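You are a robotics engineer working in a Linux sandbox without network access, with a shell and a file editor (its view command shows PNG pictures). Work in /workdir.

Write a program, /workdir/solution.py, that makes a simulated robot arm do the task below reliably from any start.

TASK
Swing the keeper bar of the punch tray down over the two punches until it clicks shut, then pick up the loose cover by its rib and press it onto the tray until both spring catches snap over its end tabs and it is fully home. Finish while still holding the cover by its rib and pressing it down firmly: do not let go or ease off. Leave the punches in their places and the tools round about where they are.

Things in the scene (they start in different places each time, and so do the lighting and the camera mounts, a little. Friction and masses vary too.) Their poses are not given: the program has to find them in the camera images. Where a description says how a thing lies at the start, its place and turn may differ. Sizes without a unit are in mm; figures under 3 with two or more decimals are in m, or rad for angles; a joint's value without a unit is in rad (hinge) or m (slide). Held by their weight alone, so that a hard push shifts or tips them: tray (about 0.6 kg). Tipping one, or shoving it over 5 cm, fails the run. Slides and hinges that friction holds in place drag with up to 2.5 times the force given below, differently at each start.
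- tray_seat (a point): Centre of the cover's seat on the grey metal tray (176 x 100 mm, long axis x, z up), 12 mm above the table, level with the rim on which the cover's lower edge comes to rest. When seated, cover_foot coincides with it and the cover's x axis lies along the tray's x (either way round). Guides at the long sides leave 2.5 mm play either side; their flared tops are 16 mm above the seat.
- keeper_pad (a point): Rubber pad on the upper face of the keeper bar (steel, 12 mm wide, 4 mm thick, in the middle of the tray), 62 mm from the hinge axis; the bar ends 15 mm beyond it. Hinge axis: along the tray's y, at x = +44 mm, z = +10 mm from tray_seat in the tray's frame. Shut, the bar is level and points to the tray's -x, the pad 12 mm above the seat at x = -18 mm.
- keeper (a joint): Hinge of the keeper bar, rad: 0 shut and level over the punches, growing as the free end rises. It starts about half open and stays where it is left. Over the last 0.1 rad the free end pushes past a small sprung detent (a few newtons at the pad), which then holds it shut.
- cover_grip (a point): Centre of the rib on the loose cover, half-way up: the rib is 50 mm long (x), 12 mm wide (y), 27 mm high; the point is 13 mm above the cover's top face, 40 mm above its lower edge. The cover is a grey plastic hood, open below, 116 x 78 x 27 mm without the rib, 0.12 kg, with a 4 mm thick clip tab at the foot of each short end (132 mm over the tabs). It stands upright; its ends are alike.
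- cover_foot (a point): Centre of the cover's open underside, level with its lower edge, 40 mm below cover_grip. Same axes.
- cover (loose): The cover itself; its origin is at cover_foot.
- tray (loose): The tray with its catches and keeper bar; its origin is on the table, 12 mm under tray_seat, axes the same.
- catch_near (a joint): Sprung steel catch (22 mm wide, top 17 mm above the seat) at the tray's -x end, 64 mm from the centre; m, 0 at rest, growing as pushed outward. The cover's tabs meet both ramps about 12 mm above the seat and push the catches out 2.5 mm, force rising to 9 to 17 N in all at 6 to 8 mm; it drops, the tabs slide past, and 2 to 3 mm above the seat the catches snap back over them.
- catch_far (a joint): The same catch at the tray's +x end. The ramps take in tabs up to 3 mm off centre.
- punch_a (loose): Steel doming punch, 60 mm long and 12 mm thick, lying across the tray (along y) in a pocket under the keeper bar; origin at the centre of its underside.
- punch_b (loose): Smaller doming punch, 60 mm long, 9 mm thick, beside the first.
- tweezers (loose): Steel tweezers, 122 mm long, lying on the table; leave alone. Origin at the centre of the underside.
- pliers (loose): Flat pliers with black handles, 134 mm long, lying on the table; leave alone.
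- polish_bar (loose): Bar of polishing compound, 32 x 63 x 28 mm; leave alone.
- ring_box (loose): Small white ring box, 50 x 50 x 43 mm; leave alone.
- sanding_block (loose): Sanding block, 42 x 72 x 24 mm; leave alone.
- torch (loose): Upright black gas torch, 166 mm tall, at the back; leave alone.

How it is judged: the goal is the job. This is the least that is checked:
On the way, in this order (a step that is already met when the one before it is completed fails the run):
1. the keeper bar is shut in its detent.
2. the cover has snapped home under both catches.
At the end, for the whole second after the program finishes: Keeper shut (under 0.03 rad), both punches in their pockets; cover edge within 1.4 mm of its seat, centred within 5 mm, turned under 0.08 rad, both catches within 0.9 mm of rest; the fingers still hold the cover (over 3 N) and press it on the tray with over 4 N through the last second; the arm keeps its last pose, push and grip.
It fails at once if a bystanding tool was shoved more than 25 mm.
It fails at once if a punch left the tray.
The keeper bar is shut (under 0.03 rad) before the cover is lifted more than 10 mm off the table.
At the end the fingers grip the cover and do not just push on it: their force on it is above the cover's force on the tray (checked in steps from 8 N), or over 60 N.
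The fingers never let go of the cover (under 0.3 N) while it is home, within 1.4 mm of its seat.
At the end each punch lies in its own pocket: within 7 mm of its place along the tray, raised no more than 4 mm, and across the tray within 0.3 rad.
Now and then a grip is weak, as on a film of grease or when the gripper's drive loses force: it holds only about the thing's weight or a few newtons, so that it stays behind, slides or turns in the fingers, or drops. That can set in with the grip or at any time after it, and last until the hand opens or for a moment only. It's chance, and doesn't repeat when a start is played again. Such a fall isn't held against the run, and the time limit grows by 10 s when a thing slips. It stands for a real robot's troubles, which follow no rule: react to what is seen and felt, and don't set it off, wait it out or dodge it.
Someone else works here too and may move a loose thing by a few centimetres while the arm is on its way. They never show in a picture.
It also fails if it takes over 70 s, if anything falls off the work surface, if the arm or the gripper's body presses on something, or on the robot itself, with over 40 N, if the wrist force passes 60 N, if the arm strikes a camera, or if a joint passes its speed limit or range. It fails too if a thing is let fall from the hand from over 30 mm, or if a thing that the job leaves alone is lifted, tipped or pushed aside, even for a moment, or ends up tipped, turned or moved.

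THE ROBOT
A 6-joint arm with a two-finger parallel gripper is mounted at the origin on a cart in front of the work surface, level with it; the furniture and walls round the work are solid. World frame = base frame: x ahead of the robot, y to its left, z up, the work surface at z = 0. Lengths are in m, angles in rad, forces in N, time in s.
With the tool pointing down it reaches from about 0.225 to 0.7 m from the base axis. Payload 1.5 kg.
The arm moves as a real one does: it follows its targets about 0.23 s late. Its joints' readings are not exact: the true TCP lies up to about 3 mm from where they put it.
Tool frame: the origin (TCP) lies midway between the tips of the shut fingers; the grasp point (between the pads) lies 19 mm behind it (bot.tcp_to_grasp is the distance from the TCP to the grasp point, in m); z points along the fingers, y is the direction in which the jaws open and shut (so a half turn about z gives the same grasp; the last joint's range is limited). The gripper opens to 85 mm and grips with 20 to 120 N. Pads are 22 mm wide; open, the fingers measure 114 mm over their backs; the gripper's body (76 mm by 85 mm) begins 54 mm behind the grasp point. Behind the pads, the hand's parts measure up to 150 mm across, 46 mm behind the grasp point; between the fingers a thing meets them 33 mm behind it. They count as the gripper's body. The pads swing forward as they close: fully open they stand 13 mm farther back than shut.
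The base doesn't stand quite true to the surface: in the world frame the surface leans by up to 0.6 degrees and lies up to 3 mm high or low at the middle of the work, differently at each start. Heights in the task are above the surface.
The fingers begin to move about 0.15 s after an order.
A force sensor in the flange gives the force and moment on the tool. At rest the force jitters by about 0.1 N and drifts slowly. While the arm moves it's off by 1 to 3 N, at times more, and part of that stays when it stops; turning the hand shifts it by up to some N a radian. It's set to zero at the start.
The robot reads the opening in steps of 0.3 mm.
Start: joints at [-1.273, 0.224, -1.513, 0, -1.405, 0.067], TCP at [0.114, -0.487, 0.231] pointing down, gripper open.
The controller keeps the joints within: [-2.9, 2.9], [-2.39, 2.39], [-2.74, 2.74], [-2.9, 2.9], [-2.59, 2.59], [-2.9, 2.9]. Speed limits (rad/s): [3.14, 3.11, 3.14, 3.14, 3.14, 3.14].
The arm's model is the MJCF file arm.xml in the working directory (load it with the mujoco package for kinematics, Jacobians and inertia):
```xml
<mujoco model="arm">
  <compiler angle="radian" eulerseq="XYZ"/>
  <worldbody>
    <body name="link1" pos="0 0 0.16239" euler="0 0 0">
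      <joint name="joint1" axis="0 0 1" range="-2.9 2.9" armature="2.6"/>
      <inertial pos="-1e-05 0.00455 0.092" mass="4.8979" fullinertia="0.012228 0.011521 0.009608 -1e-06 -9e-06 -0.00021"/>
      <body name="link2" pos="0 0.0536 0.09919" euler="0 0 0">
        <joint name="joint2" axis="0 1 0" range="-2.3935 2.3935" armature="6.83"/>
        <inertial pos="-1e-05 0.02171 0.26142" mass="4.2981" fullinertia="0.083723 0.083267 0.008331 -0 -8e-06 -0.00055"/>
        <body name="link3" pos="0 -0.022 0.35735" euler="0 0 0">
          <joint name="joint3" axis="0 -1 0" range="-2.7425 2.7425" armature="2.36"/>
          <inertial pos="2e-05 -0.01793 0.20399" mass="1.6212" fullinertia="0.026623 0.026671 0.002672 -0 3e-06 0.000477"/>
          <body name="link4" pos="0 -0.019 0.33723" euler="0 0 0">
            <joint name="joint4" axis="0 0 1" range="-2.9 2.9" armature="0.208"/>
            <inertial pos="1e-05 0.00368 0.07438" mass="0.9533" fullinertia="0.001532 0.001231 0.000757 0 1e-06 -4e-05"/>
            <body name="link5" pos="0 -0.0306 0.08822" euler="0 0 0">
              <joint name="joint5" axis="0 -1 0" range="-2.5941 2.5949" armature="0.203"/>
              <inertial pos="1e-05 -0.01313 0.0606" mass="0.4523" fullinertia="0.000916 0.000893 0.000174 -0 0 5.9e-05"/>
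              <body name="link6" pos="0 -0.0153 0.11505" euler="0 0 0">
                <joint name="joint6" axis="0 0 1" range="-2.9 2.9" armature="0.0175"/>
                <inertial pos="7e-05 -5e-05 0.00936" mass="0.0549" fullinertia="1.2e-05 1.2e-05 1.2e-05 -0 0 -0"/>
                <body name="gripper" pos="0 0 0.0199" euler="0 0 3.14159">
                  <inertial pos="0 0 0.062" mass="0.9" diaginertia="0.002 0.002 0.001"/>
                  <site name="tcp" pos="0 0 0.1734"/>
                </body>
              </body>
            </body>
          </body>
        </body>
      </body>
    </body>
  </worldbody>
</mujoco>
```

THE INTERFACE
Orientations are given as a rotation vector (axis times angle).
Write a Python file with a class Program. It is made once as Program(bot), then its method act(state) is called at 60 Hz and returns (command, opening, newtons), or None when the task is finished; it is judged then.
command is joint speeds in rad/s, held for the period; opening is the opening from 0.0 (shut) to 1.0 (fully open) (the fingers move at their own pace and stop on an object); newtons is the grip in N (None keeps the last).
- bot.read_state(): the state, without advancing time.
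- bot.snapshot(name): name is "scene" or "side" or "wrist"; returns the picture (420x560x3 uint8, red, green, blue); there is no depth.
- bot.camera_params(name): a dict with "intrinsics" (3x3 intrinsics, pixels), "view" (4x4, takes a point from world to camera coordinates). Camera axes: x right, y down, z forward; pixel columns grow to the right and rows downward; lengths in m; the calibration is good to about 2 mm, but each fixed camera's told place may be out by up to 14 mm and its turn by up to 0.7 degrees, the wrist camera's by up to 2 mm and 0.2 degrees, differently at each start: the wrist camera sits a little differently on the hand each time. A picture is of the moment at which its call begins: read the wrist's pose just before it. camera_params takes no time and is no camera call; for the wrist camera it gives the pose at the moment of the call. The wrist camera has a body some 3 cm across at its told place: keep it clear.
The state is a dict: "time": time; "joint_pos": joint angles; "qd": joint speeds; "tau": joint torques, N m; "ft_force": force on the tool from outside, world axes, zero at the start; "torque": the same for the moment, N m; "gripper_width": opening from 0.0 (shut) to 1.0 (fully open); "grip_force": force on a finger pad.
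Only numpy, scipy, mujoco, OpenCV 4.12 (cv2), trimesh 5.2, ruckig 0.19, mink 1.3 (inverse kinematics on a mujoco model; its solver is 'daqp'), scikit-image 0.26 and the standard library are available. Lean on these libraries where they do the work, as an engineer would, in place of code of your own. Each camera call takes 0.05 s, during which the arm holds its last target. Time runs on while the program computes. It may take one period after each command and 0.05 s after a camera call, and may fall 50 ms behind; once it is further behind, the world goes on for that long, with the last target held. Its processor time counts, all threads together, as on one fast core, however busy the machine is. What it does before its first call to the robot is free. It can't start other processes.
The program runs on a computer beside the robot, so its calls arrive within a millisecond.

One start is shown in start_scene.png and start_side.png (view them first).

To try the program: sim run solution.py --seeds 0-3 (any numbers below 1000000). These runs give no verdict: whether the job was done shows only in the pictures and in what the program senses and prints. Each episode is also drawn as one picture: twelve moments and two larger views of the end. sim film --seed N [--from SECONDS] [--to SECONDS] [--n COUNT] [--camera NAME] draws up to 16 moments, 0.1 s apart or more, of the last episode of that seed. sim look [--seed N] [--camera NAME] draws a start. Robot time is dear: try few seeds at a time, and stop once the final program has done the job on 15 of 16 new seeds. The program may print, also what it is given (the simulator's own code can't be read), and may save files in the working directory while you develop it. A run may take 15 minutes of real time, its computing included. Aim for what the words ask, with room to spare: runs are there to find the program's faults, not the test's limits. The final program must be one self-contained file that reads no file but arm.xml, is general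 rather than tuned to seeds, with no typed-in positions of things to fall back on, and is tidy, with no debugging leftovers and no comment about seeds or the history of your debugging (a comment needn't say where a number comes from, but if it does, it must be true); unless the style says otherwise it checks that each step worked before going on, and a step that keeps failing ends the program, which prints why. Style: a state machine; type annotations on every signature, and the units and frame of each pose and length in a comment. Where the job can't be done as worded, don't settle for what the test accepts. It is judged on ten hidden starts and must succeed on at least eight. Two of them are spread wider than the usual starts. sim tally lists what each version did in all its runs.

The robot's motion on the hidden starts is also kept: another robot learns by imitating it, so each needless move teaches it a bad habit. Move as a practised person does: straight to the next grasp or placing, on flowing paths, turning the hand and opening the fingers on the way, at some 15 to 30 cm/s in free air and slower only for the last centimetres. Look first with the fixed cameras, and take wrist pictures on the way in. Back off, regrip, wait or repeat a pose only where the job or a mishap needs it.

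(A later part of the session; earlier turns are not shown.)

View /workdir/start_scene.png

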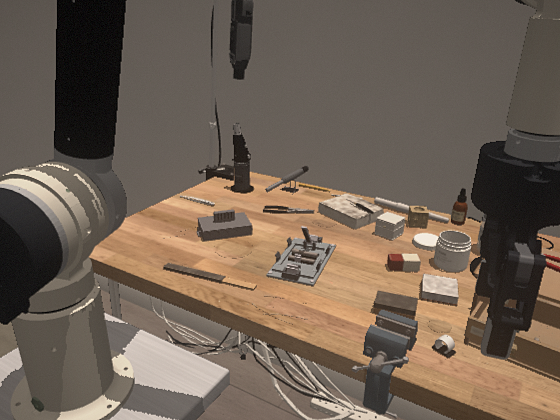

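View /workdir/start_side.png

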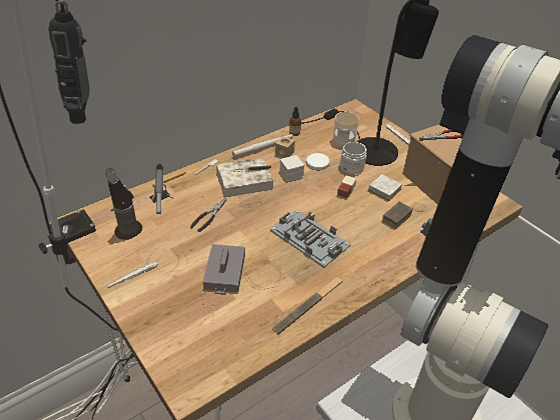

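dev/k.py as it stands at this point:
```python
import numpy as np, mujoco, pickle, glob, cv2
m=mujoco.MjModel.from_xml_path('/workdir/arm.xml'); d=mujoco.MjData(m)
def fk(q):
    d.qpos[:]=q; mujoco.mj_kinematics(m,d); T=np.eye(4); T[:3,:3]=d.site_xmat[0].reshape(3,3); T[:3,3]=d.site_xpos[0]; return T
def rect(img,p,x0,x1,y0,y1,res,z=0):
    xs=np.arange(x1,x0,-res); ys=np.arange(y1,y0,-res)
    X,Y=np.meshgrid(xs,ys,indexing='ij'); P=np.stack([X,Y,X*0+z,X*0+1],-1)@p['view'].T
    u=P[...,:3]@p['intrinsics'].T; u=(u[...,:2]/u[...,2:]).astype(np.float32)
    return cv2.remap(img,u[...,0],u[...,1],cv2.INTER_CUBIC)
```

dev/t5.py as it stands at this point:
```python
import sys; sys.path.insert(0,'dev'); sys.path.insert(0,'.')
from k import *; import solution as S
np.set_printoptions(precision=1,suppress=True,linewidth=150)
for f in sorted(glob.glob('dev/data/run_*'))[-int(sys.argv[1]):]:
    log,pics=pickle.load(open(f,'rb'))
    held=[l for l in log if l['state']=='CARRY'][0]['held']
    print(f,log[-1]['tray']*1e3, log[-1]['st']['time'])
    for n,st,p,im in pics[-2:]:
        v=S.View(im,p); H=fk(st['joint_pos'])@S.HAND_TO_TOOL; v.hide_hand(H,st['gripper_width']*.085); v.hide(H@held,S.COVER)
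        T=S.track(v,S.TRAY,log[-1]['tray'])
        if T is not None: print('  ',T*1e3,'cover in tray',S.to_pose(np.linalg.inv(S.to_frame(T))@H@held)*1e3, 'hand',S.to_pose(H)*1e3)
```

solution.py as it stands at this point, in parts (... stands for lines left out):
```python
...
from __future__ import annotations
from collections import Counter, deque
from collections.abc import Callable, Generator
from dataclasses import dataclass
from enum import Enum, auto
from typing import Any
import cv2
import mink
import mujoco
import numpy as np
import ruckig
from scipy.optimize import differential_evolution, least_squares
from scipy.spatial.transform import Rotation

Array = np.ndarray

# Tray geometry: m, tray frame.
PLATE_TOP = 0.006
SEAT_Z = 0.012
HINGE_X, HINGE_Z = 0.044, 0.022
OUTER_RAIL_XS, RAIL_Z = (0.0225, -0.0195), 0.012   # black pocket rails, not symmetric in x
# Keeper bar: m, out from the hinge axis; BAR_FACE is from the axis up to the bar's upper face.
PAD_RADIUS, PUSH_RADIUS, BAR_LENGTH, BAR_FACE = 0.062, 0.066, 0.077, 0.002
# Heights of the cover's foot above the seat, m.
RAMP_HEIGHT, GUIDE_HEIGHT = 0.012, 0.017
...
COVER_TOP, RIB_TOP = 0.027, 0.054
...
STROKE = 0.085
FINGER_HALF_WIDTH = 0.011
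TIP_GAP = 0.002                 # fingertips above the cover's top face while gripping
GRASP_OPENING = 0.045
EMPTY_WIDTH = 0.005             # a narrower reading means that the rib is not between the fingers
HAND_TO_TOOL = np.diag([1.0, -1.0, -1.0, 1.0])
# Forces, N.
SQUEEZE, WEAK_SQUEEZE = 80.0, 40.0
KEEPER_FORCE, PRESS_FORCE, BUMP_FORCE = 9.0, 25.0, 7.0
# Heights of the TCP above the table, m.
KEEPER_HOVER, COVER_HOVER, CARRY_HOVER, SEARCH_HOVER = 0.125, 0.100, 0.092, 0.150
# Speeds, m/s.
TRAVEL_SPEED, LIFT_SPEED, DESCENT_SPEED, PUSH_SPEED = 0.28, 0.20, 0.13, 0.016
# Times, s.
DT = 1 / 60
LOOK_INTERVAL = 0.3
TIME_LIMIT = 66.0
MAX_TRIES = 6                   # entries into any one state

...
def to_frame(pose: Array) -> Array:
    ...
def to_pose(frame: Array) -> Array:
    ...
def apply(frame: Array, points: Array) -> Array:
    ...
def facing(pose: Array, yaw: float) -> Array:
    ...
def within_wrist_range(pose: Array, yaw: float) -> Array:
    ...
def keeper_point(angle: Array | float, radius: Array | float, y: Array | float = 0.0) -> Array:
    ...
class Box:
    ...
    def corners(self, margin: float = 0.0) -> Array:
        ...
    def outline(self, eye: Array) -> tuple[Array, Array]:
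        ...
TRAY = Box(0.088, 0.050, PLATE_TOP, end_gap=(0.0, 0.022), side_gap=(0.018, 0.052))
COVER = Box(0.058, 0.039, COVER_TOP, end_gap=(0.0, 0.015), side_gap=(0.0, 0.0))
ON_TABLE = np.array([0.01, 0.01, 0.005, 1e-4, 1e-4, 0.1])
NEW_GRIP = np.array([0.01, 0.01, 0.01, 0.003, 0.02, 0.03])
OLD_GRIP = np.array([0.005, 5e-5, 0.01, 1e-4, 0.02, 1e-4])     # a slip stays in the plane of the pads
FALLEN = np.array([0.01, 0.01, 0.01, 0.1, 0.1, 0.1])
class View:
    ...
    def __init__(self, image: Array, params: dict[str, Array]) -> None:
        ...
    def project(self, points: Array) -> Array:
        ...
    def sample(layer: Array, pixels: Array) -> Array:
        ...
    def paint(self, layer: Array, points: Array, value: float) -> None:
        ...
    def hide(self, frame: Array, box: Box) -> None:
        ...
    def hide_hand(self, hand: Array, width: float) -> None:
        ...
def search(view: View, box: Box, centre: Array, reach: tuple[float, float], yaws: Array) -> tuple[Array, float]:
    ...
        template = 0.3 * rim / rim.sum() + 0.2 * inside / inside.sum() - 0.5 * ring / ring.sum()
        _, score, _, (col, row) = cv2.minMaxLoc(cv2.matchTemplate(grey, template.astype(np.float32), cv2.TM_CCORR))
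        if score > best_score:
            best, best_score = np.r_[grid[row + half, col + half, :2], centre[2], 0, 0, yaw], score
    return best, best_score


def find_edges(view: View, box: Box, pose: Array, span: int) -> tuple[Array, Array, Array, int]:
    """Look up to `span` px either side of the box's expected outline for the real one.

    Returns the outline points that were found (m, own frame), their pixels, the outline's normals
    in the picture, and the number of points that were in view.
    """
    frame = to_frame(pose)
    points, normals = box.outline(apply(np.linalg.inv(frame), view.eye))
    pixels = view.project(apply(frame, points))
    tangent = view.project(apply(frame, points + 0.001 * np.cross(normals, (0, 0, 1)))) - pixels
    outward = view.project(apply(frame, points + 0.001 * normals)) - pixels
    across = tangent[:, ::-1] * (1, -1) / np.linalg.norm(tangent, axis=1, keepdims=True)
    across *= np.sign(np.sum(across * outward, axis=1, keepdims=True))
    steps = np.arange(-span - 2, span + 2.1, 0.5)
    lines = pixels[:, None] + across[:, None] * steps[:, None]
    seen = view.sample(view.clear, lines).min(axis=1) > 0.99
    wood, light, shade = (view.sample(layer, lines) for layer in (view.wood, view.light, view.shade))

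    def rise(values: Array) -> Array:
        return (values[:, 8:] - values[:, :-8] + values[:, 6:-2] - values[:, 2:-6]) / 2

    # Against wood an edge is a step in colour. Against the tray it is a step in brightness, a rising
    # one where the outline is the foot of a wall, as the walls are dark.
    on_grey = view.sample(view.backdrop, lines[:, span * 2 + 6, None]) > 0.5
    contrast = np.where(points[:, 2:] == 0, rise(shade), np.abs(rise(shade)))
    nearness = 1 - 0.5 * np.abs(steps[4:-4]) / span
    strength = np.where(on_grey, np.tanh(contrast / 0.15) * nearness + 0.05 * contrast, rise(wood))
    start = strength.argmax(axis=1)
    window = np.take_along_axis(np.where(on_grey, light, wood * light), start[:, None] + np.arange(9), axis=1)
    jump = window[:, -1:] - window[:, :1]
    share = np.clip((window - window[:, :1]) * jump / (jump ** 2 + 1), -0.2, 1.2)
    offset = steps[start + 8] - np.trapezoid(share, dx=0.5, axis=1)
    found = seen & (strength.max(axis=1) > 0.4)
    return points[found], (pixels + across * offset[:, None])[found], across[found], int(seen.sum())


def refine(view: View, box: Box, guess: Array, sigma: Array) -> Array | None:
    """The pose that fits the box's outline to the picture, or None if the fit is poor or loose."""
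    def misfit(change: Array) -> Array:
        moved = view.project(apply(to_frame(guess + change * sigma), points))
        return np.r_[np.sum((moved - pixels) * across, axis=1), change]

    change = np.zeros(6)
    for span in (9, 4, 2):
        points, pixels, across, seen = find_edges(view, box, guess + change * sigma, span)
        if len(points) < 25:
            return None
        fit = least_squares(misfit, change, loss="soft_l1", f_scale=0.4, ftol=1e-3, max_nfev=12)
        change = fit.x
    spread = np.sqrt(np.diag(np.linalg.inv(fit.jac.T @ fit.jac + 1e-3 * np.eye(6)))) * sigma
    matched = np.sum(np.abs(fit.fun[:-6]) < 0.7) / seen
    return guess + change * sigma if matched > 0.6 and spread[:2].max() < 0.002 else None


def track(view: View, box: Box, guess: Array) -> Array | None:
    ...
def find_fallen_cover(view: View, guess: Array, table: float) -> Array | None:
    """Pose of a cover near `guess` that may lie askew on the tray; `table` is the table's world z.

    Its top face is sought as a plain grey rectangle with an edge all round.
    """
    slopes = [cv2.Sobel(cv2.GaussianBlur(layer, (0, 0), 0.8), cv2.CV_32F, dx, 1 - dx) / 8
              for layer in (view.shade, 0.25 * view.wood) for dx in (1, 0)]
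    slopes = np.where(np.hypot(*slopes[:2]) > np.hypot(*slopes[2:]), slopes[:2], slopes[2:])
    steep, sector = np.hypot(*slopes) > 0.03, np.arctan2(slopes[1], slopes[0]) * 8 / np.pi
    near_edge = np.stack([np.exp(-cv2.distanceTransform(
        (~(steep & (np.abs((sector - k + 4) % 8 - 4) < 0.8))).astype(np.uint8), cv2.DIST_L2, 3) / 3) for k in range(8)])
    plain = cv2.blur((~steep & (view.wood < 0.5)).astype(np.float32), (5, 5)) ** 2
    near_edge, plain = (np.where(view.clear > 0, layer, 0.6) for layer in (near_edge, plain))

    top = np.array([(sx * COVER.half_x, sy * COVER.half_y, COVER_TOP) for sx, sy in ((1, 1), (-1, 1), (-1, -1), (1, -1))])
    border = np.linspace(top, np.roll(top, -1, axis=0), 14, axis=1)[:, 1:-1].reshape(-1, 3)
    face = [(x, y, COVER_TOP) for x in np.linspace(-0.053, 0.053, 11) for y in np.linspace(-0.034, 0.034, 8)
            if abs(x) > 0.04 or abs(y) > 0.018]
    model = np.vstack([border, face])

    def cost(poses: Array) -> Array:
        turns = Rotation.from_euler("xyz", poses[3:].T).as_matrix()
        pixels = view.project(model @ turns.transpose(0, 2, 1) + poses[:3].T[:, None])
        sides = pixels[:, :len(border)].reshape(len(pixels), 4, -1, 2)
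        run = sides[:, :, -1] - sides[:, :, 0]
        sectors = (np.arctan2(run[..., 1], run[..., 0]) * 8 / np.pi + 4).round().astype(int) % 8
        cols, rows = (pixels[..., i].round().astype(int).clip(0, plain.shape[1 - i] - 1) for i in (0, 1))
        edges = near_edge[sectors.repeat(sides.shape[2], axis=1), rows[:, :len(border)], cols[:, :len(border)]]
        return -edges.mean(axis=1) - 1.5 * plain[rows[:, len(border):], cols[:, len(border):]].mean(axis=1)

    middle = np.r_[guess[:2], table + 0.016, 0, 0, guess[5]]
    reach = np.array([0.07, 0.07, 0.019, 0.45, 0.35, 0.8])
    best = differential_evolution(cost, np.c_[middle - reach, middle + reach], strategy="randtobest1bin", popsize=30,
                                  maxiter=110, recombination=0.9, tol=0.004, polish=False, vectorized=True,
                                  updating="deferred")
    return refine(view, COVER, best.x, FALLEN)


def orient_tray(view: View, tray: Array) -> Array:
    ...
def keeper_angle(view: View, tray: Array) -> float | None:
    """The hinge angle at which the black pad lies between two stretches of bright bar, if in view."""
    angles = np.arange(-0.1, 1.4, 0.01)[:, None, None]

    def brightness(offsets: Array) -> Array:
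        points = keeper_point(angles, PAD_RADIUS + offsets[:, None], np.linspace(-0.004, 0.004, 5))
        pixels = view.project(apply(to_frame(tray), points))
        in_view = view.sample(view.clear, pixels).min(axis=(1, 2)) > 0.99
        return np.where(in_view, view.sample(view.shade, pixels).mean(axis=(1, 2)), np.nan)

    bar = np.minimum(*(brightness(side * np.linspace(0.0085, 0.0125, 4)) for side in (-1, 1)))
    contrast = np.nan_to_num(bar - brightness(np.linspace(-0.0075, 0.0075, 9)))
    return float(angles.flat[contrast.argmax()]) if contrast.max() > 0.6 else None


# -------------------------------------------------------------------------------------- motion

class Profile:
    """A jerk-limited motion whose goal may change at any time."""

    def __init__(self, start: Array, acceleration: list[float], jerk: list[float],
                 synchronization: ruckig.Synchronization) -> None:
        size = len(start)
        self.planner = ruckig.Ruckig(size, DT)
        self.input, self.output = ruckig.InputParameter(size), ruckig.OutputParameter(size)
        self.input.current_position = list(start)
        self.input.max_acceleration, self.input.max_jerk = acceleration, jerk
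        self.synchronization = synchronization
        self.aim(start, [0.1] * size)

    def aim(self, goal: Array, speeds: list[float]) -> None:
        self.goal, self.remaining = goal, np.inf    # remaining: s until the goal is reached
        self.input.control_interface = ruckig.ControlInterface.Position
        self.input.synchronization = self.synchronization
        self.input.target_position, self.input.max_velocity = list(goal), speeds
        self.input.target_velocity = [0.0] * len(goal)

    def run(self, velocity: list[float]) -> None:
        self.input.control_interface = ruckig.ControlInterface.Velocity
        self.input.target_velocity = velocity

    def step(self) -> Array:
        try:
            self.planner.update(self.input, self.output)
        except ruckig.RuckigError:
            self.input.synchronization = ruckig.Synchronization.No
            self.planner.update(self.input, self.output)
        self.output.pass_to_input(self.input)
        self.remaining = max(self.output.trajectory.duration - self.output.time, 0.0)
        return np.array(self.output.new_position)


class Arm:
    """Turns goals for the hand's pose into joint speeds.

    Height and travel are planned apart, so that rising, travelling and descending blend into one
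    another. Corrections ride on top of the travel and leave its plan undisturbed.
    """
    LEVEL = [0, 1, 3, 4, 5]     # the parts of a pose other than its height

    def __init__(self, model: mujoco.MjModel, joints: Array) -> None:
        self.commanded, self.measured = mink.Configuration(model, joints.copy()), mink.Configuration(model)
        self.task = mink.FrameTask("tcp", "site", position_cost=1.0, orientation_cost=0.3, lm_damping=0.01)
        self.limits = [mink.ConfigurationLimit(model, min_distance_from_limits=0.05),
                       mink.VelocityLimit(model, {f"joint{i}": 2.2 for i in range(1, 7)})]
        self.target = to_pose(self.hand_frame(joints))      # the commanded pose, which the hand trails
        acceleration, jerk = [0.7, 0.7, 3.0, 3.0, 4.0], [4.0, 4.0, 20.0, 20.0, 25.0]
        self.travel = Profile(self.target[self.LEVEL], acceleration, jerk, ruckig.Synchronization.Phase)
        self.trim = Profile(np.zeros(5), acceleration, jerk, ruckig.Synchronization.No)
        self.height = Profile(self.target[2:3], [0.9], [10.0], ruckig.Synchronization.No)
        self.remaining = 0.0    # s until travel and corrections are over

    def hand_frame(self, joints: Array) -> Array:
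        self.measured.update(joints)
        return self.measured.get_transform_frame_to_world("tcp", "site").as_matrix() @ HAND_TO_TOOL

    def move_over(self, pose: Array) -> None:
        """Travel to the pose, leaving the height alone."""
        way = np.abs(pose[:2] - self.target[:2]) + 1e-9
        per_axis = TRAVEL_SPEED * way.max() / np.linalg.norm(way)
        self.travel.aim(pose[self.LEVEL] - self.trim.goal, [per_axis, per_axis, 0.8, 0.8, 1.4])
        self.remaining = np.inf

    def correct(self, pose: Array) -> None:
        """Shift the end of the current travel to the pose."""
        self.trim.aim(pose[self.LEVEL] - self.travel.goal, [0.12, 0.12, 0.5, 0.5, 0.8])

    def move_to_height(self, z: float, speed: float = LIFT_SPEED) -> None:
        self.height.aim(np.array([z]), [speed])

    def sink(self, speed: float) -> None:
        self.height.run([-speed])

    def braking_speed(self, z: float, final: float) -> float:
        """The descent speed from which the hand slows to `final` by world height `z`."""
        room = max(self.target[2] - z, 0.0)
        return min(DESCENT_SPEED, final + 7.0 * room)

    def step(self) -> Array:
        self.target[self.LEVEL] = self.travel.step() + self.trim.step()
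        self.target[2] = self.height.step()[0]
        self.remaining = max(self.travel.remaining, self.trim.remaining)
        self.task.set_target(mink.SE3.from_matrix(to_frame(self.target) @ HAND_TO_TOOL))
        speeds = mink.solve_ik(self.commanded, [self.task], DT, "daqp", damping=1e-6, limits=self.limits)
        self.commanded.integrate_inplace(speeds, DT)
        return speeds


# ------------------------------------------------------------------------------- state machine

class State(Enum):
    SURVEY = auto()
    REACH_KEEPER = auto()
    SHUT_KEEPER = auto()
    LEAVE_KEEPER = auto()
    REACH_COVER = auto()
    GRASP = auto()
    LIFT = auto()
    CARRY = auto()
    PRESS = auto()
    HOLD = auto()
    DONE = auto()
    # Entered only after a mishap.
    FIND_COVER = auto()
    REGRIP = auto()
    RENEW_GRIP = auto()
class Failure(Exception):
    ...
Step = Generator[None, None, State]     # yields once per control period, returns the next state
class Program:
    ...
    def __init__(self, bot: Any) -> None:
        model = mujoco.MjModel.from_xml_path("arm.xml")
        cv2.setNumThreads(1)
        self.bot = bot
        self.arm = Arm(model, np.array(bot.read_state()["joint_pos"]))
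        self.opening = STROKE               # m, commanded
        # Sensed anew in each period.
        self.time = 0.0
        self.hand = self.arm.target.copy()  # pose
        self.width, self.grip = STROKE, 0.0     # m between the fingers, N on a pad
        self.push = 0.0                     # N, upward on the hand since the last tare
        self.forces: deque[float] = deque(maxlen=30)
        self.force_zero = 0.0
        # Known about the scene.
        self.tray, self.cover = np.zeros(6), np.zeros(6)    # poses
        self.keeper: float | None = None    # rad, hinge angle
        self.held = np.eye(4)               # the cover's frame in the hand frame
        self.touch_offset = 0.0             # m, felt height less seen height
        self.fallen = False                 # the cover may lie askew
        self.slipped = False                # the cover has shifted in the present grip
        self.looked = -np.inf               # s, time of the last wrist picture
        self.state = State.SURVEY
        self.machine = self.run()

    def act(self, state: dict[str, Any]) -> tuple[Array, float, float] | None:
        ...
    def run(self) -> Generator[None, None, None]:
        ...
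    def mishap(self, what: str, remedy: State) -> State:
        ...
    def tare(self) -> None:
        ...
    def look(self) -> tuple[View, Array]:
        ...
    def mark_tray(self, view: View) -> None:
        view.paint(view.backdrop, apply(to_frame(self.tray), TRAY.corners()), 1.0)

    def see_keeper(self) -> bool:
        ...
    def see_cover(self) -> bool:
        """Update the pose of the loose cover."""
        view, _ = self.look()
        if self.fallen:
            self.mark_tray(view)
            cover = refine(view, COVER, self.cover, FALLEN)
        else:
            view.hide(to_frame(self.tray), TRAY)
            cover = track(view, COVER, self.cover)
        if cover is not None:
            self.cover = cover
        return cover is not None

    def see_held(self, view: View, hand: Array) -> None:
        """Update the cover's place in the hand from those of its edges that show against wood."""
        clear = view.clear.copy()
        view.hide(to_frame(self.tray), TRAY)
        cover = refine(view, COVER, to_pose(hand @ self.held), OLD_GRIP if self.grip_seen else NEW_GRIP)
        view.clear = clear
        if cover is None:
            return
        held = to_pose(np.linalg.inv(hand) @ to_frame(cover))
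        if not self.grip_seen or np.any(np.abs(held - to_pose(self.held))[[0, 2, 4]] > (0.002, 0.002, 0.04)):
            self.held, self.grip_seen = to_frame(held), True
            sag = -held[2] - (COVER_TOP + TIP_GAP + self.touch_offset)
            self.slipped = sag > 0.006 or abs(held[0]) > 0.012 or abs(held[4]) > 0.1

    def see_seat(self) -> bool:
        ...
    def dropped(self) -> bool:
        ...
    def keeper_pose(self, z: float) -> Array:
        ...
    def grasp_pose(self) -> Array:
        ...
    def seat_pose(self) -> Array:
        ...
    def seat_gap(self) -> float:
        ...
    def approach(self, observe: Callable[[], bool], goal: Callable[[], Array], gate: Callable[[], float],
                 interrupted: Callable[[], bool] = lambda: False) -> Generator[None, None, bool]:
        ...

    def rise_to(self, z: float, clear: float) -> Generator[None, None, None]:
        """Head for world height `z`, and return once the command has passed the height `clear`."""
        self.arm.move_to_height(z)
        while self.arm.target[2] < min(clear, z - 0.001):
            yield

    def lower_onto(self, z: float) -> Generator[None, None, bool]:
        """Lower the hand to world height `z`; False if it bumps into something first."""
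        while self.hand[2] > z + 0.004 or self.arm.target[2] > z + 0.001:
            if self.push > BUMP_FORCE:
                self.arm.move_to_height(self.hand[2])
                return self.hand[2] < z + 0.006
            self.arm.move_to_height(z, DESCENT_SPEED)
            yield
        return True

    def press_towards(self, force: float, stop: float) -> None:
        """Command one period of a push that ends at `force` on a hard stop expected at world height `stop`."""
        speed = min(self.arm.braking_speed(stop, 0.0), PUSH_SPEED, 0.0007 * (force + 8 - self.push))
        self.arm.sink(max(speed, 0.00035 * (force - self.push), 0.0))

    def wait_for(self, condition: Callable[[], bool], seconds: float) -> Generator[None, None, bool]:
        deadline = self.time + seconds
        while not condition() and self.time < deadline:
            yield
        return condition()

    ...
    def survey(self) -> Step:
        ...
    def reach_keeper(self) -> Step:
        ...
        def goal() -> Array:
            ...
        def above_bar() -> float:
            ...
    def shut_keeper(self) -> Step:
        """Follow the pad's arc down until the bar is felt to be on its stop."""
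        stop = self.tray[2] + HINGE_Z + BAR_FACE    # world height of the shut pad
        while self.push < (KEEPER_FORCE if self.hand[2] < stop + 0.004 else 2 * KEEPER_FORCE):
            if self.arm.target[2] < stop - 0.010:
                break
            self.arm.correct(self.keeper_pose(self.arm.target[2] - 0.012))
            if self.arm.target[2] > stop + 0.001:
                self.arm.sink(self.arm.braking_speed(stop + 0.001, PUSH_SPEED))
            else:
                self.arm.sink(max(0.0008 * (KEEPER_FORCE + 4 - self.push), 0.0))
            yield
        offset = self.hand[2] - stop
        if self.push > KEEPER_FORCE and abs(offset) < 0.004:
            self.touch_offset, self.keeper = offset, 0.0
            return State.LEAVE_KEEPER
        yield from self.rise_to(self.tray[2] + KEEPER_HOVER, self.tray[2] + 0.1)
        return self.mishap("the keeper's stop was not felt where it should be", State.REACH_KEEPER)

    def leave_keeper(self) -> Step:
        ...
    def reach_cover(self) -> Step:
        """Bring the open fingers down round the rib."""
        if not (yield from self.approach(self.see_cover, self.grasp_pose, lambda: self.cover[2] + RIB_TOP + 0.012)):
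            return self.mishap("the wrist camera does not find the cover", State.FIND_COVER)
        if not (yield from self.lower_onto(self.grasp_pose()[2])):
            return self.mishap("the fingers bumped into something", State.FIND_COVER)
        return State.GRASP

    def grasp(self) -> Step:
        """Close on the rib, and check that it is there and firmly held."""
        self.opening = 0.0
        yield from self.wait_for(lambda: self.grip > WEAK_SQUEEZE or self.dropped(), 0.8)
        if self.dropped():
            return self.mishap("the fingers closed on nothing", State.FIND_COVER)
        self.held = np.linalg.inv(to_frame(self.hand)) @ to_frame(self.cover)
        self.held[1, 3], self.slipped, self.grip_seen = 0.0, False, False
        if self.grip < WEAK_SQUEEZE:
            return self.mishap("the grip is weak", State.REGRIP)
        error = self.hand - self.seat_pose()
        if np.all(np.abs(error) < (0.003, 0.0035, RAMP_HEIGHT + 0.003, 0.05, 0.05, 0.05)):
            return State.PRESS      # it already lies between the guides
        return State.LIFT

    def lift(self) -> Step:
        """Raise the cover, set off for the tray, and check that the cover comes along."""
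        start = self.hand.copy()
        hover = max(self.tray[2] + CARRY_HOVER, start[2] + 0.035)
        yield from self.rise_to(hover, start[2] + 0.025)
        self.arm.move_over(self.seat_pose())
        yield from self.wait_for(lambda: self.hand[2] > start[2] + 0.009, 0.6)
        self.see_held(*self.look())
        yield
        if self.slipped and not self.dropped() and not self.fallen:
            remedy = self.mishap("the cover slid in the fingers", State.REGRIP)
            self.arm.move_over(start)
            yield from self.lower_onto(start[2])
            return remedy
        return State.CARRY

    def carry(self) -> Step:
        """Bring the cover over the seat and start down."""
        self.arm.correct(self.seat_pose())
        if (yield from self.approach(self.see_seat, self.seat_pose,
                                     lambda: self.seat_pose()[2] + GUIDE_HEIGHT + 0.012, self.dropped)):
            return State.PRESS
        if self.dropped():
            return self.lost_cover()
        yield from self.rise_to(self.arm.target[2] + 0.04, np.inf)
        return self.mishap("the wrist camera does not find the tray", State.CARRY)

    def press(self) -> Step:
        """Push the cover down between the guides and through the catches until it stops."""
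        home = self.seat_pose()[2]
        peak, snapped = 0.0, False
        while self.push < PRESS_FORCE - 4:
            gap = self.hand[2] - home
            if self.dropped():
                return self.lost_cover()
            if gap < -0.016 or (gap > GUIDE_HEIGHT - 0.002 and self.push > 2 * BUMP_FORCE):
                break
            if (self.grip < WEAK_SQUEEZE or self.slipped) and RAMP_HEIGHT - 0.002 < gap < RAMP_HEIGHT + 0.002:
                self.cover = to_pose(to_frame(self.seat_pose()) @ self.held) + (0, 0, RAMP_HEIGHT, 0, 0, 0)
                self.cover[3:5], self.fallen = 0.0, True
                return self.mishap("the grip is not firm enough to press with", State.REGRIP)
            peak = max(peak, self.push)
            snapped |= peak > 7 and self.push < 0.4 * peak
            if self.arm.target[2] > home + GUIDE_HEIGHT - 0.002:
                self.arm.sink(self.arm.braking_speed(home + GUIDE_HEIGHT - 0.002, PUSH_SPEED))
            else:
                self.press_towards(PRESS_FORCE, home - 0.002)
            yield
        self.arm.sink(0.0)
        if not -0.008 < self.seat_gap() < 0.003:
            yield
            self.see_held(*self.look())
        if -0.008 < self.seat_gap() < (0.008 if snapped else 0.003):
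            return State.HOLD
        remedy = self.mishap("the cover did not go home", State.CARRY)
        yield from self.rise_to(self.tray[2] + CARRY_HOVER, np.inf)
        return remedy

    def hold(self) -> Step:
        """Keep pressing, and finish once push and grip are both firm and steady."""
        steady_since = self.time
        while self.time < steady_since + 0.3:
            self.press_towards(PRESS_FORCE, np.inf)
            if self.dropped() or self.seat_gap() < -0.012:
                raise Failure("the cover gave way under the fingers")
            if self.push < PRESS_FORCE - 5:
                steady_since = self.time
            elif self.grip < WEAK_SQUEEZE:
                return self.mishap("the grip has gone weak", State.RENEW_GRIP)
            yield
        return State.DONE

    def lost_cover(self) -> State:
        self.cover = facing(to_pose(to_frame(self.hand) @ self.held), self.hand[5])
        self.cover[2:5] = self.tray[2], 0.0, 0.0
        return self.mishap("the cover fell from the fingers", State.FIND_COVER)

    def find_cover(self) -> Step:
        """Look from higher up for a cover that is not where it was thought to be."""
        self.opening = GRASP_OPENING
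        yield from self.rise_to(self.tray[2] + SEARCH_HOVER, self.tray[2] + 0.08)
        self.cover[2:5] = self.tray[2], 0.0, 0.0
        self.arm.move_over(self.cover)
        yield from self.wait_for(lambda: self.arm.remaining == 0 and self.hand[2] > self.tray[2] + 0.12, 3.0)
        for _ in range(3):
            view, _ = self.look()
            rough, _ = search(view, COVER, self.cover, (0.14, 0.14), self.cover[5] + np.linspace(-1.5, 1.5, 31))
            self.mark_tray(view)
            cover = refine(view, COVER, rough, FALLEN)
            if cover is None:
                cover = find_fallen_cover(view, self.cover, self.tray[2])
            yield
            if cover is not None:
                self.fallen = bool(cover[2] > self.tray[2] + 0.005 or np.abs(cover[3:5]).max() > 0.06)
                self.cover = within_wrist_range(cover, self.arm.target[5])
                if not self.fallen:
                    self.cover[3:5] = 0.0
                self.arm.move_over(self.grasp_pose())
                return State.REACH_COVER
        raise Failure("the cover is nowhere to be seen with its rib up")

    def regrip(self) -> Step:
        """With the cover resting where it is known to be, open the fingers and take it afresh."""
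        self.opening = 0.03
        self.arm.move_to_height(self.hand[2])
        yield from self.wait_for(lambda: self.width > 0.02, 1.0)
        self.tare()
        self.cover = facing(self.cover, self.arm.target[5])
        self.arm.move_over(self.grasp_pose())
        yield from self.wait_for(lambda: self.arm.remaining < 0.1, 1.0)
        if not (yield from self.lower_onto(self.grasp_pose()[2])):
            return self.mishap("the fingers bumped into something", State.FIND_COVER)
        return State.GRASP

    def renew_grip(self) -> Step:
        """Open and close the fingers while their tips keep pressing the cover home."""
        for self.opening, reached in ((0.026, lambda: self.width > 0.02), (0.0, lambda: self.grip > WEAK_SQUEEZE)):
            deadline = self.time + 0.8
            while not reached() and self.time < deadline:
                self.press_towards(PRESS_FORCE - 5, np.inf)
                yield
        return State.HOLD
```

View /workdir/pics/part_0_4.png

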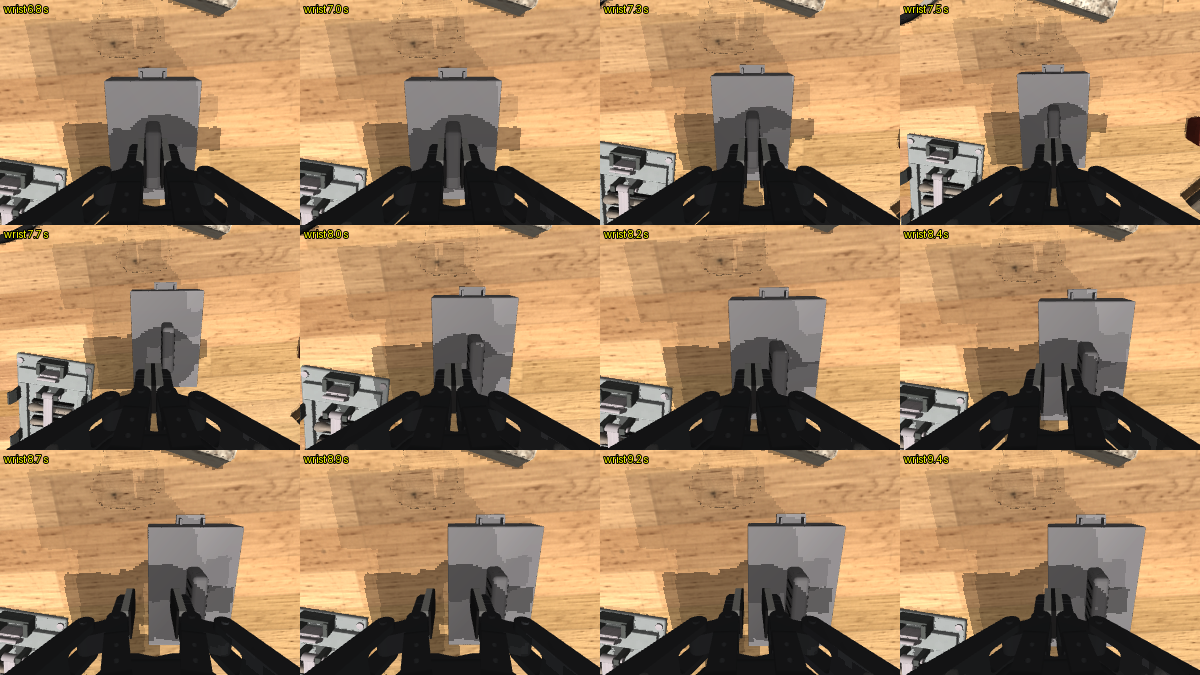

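```bash
cd /workdir; python - <<'E'
s=open('solution.py').read()
def rep(a,b):
    global s
    assert s.count(a)==1,a
    s=s.replace(a,b)
def block(a,b,new):
    global s
    i=s.index(a); j=s.index(b,i) if b else len(s); s=s[:i]+new+s[j:]
rep("PLATE_TOP = 0.006","PLATE_TOP = 0.005")
rep("def find_edges(view: View, box: Box, pose: Array, span: int) ->","def find_edges(view: View, box: Box, pose: Array, span: int, faint: bool) ->")
rep('''    in the picture, and the number of points that were in view.
''','''    in the picture, and the number of points that were in view. The top face's edges against the
    tray are faint and easily mistaken, and are used only if `faint` is set.
''')
rep('''    found = seen & (strength''','''    seen &= faint | ~on_grey[:, 0] | (points[:, 2] == 0)
    found = seen & (strength''')
rep("def refine(view: View, box: Box, guess: Array, sigma: Array) ->","def refine(view: View, box: Box, guess: Array, sigma: Array, faint: bool = False) ->")
rep("guess + change * sigma, span)","guess + change * sigma, span, faint)")
rep("best.x, FALLEN)","best.x, FALLEN, faint=True)")
rep("self.cover, FALLEN)","self.cover, FALLEN, faint=True)")
rep('''        view.paint(view.backdrop, apply(to_frame(self.tray), TRAY.corners()), 1.0)''','''        view.paint(view.backdrop, apply(to_frame(self.tray), TRAY.corners(0.002)), 1.0)''')
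block('    def see_held(','        if cover is None:\n            return\n','''    def see_held(self, view: View, hand: Array) -> None:
        """Update the cover's place in the hand if the grip is new or the cover has shifted."""
        self.mark_tray(view)
        cover = refine(view, COVER, to_pose(hand @ self.held), OLD_GRIP if self.grip_seen else NEW_GRIP)
        view.backdrop[:] = 0
''')
rep('''        self.slipped = False                # the cover has shifted in the present grip
''','''        self.grip_seen = False              # `held` has been measured in the present grip
        self.slipped = False                # the cover has shifted in the present grip
        self.peak_push, self.snapped = 0.0, False   # N on the catches' ramps; their give was felt
''')
rep('''    PRESS = auto()
    HOLD''','''    SNAP = auto()
    CENTRE = auto()
    PRESS''')
rep("    FIND_COVER = auto()\n","    SET_DOWN = auto()\n    FIND_COVER = auto()\n    BACK_OFF = auto()\n")
rep("self.keeper_pose(self.arm.target[2] - 0.012)","self.keeper_pose(self.arm.target[2] - 0.025)")
block('    def lower_onto(','    def wait_for(','''    def lower_onto(self, z: float, speed: float,
                   interrupted: Callable[[], bool] = lambda: False) -> Generator[None, None, bool]:
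        """Lower the hand to world height `z`; False on an interruption or a bump well above it."""
        self.arm.move_to_height(z, speed)
        while self.hand[2] > z + 0.004 or self.arm.target[2] > z + 0.001:
            if interrupted() or self.push > BUMP_FORCE:
                self.arm.move_to_height(self.hand[2])
                return not interrupted() and self.hand[2] < z + 0.01
            yield
        return True

    def feel_for_snap(self) -> None:
        self.peak_push = max(self.peak_push, self.push)
        self.snapped |= self.peak_push > 6 and self.push < 0.5 * self.peak_push

    def press_with(self, force: float) -> None:
        """Command one period of building up the push to `force`, never easing off."""
        self.arm.sink(max(0.00045 * (force - self.push), 0.0))

''')
rep('''        if not (yield from self.approach(self.see_cover,''','''        if not (yield from self.wait_for(lambda: self.width > GRASP_OPENING - 0.01, 1.0)):
            raise Failure("the fingers do not open")
        if not (yield from self.approach(self.see_cover,''')
rep('''        if not (yield from self.lower_onto(self.grasp_pose()[2])):
            return self.mishap("the fingers bumped into something", State.FIND_COVER)
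        return State.GRASP

    def grasp''','''        if not (yield from self.lower_onto(self.grasp_pose()[2], FEEL_SPEED if self.fallen else DESCENT_SPEED)):
            return self.mishap("the fingers bumped into something", State.FIND_COVER)
        return State.GRASP

    def grasp''')
rep("TRAVEL_SPEED, LIFT_SPEED, DESCENT_SPEED, PUSH_SPEED = 0.28, 0.20, 0.13, 0.016","TRAVEL_SPEED, LIFT_SPEED, DESCENT_SPEED, FEEL_SPEED, PUSH_SPEED = 0.28, 0.20, 0.13, 0.03, 0.016")
rep('''            return State.PRESS      # it''','''            return State.SNAP       # it''')
block('    def lift(','    def find_cover(','''    def lift(self) -> Step:
        """Raise the cover, set off for the tray, and check that the cover comes along."""
        def weak() -> bool:
            return self.grip < WEAK_SQUEEZE

        start = self.hand[2]
        self.arm.move_to_height(max(self.tray[2] + CARRY_HOVER, start + 0.035))
        yield from self.wait_for(lambda: self.arm.target[2] > start + 0.025 or weak(), 1.0)
        if not weak():
            self.arm.move_over(self.seat_pose())
            yield from self.wait_for(lambda: self.hand[2] > start + 0.009 or weak(), 1.0)
        if not weak():
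            self.see_held(*self.look())
            yield
        if weak() or self.slipped:
            return self.mishap("the grip does not hold the cover", State.SET_DOWN)
        return State.CARRY

    def carry(self) -> Step:
        """Bring the cover over the seat and start down."""
        self.arm.correct(self.seat_pose())
        if (yield from self.approach(self.see_seat, self.seat_pose,
                                     lambda: self.seat_pose()[2] + GUIDE_HEIGHT + 0.012, self.dropped)):
            return State.SNAP
        if self.dropped():
            return self.lost_cover()
        return self.mishap("the wrist camera does not find the tray", State.BACK_OFF)

    def snap(self) -> Step:
        """Push the cover down between the guides and past the catches, to just short of its seat."""
        home = self.seat_pose()[2]      # world height of the hand when the cover is home
        self.peak_push, self.snapped = 0.0, False
        while self.arm.target[2] > home + 0.0003:
            gap = self.hand[2] - home
            if self.dropped():
                return self.lost_cover()
            if gap > RAMP_HEIGHT + 0.002 and self.push > 2 * BUMP_FORCE:
                return self.mishap("the cover landed on top of the guides or catches", State.BACK_OFF)
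            if self.push > PRESS_FORCE:
                return State.PRESS
            if (self.grip < WEAK_SQUEEZE or self.slipped) and RAMP_HEIGHT - 0.002 < gap < RAMP_HEIGHT + 0.004:
                self.cover = np.r_[self.tray[:2], self.tray[2] + SEAT_Z + RAMP_HEIGHT - 0.001, 0, 0, self.tray[5]]
                self.fallen = True
                return self.mishap("the grip is not firm enough to press with", State.REGRIP)
            self.feel_for_snap()
            speed = self.arm.braking_speed(home + GUIDE_HEIGHT - 0.002, PUSH_SPEED)
            self.arm.sink(min(speed, 0.0007 * (PRESS_FORCE + 8 - self.push)) if self.push > BUMP_FORCE else speed)
            yield
        self.arm.sink(0.0)
        return State.CENTRE

    def centre(self) -> Step:
        """Centre the cover between the catches while it is still free to slide.

        When one catch snaps before the other, the other's spring shoves the light tray along, and
        that catch comes to rest beside its tab instead of over it.
        """
        deadline = self.time + 0.35
        while self.time < deadline and self.seat_gap() > 0.001:
            self.feel_for_snap()
            yield
        for _ in range(2):
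            before = self.tray.copy()
            if not self.see_seat():
                break
            shift = apply(np.linalg.inv(to_frame(before)), self.tray[:3])   # m, tray frame
            self.tray[2] = before[2]
            if abs(shift[0]) < 0.0012 or np.linalg.norm(shift) > 0.008:
                self.tray = before
                break
            self.arm.correct(self.seat_pose())
            yield
            yield from self.wait_for(lambda: self.arm.remaining == 0, 0.6)
            yield from self.wait_for(lambda: False, 0.15)
        return State.PRESS

    def press(self) -> Step:
        """Press firmly, and finish once the cover is home and push and grip are steady."""
        steady_since = self.time
        while self.time < steady_since + 0.3:
            self.feel_for_snap()
            self.press_with(PRESS_FORCE)
            if self.dropped() or self.seat_gap() < -0.015:
                return self.lost_cover()
            if self.push < PRESS_FORCE - 4:
                steady_since = self.time
            elif self.grip < WEAK_SQUEEZE:
                return self.mishap("the grip has gone weak", State.RENEW_GRIP)
            yield
        if self.seat_gap() < (0.011 if self.snapped else 0.003):
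            return State.DONE
        return self.mishap("the cover stopped short of its seat", State.BACK_OFF)

    def lost_cover(self) -> State:
        self.cover = facing(to_pose(to_frame(self.hand) @ self.held), self.hand[5])
        return self.mishap("the cover is no longer in the fingers", State.FIND_COVER)

    def set_down(self) -> Step:
        """After a failed lift, put the cover back if it came up at all, so as to take it afresh."""
        self.arm.move_over(self.grasp_pose())
        self.arm.move_to_height(self.arm.target[2] + 0.02 * (self.arm.height.remaining > 0.2))
        yield from self.wait_for(self.dropped, 0.5)
        if not self.dropped():
            self.tare()
            self.see_held(*self.look())
            resting = self.cover[2] - self.held[2, 3]   # world height of the hand with the cover at rest
            if (yield from self.lower_onto(min(resting, self.hand[2]), FEEL_SPEED, self.dropped)):
                return State.REGRIP
        if self.fallen or not self.dropped():
            return State.FIND_COVER
        self.opening = GRASP_OPENING
        self.arm.move_to_height(max(self.arm.target[2], self.cover[2] + RIB_TOP + 0.015))
        return State.REACH_COVER

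    def back_off(self) -> Step:
        """Raise the cover clear of the tray for a fresh look at it."""
        hover = self.tray[2] + CARRY_HOVER
        self.arm.move_to_height(hover)
        yield from self.wait_for(lambda: self.hand[2] > hover - 0.01, 1.5)
        return State.CARRY

''')
rep("return State.PRESS\n        if self.dropped():\n            return self.lost_cover()\n        yield from","XX") if False else None
rep('''        self.arm.move_to_height(self.hand[2])
        yield from self.wait_for(lambda: self.width > 0.02, 1.0)
''','''        self.arm.move_to_height(max(self.hand[2] - 0.003, self.arm.target[2]))
        if not (yield from self.wait_for(lambda: self.width > 0.022, 1.0)):
            raise Failure("the fingers do not open")
''')
rep("self.lower_onto(self.grasp_pose()[2])):","self.lower_onto(self.grasp_pose()[2], FEEL_SPEED)):")
block('    def renew_grip(',None,'''    def renew_grip(self) -> Step:
        """Open and close the fingers while their tips keep pressing the cover home."""
        for opening, reached in ((0.026, lambda: self.width > 0.02), (0.0, lambda: self.grip > WEAK_SQUEEZE)):
            self.opening, deadline = opening, self.time + 0.8
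            while not reached() and self.time < deadline:
                self.press_with(PRESS_FORCE - 5)
                yield
        return State.PRESS
''')
open('solution.py','w').write(s)
E
cat > dev/t6.py <<'E'
import sys; sys.path.insert(0,'dev'); sys.path.insert(0,'.')
from k import *; import solution as S
np.set_printoptions(precision=1,suppress=True,linewidth=150)
for f in sorted(glob.glob('dev/data/run_*'))[1:]:
    log,pics=pickle.load(open(f,'rb'))
    c=[l for l in log if l['state']=='CARRY']
    if not c: continue
    held=c[0]['held']; print(f)
    for n,st,p,im in pics:
        if st['time']<c[0]['st']['time']: continue
        v=S.View(im,p); H=fk(st['joint_pos'])@S.HAND_TO_TOOL; v.hide_hand(H,st['gripper_width']*.085)
        v.paint(v.backdrop,S.apply(S.to_frame(log[-1]['tray']),S.TRAY.corners(.002)),1.)
        o=[]
        for dz in (0,.008):
          g=S.to_pose(H@held)+(0,0,dz,0,0,0)
          r=S.refine(v,S.COVER,g,S.OLD_GRIP); o.append(None if r is None else (S.to_pose(np.linalg.inv(H)@S.to_frame(r))-S.to_pose(held))[[0,2,4]]*1e3)
        print('  ',st['time'],*o)
E
python dev/t6.py
```

```text
dev/data/run_1799219646564297309.pkl
   9.3667 [-0.1 -0.1 -4. ] [-0.1 -0.1 -3.9]
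   9.6833 [-0.1 -0.1  1.4] [-0.1 -0.1  1.7]
   10.0333 [ 0.   0.1 -0.8] [ 0.   0.1 -0.6]
   11.8667 None None
dev/data/run_1799219646564505929.pkl
   9.9167 [-0.  -0.  -0.5] [-0.   0.  -0.4]
   10.35 [ 0.  -0.1 -0.2] [ 0.  -0.1 -0.4]
   12.2333 None None
dev/data/run_1799219646564505989.pkl
   9.0333 [-0.  -0.   0.3] [-0.  -0.   0.4]
   9.35 [ 0.1  0.2 -1.8] [ 0.1  0.2 -1.7]
   9.6667 [0.1 0.  1.1] [0.1 0.  0.9]
   11.4833 None None
dev/data/run_1799219763226664925.pkl
   13.5333 [-0.   0.   0.5] [-0.   0.   0.6]
   13.85 [-0.1  0.  -0.3] [-0.1  0.1 -0.2]
   14.1667 [-0.   0.  -1.3] [-0.   0.  -1.2]
   14.5 [-0.1  0.  -0.9] [-0.1  0.  -0.9]
   14.7167 [-0.   0.  -0.7] [-0.   0.  -0.6]
   14.9167 [ 0.2  0.2 -2.1] [ 0.1  0.2 -2.3]
   15.1333 [ 0.2  0.3 -0.4] [0.2 0.2 0.3]
   15.35 None None
   15.55 None None
   15.7667 None None
   15.9833 None None
   16.2 None None
   16.4167 None None
   16.5 None None
dev/data/run_1799219763415434544.pkl
   8.45 [-0.1  0.  -1.6] [-0.1  0.  -1.5]
   8.8667 [-0.2 -0.1 -0.5] [-0.2 -0.1 -0.4]
   9.0667 [-0.1  0.   2.8] [-0.1  0.   3. ]
   9.2833 [-0.   0.2 -5.4] [-0.   0.2 -5.1]
   9.5 [-0.   0.  -0.5] [-0.   0.  -1.3]
   9.7167 None None
   9.9167 None None
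   10.1333 None None
   10.35 None None
   10.55 None None
   10.7667 None None
   10.8667 None None
```

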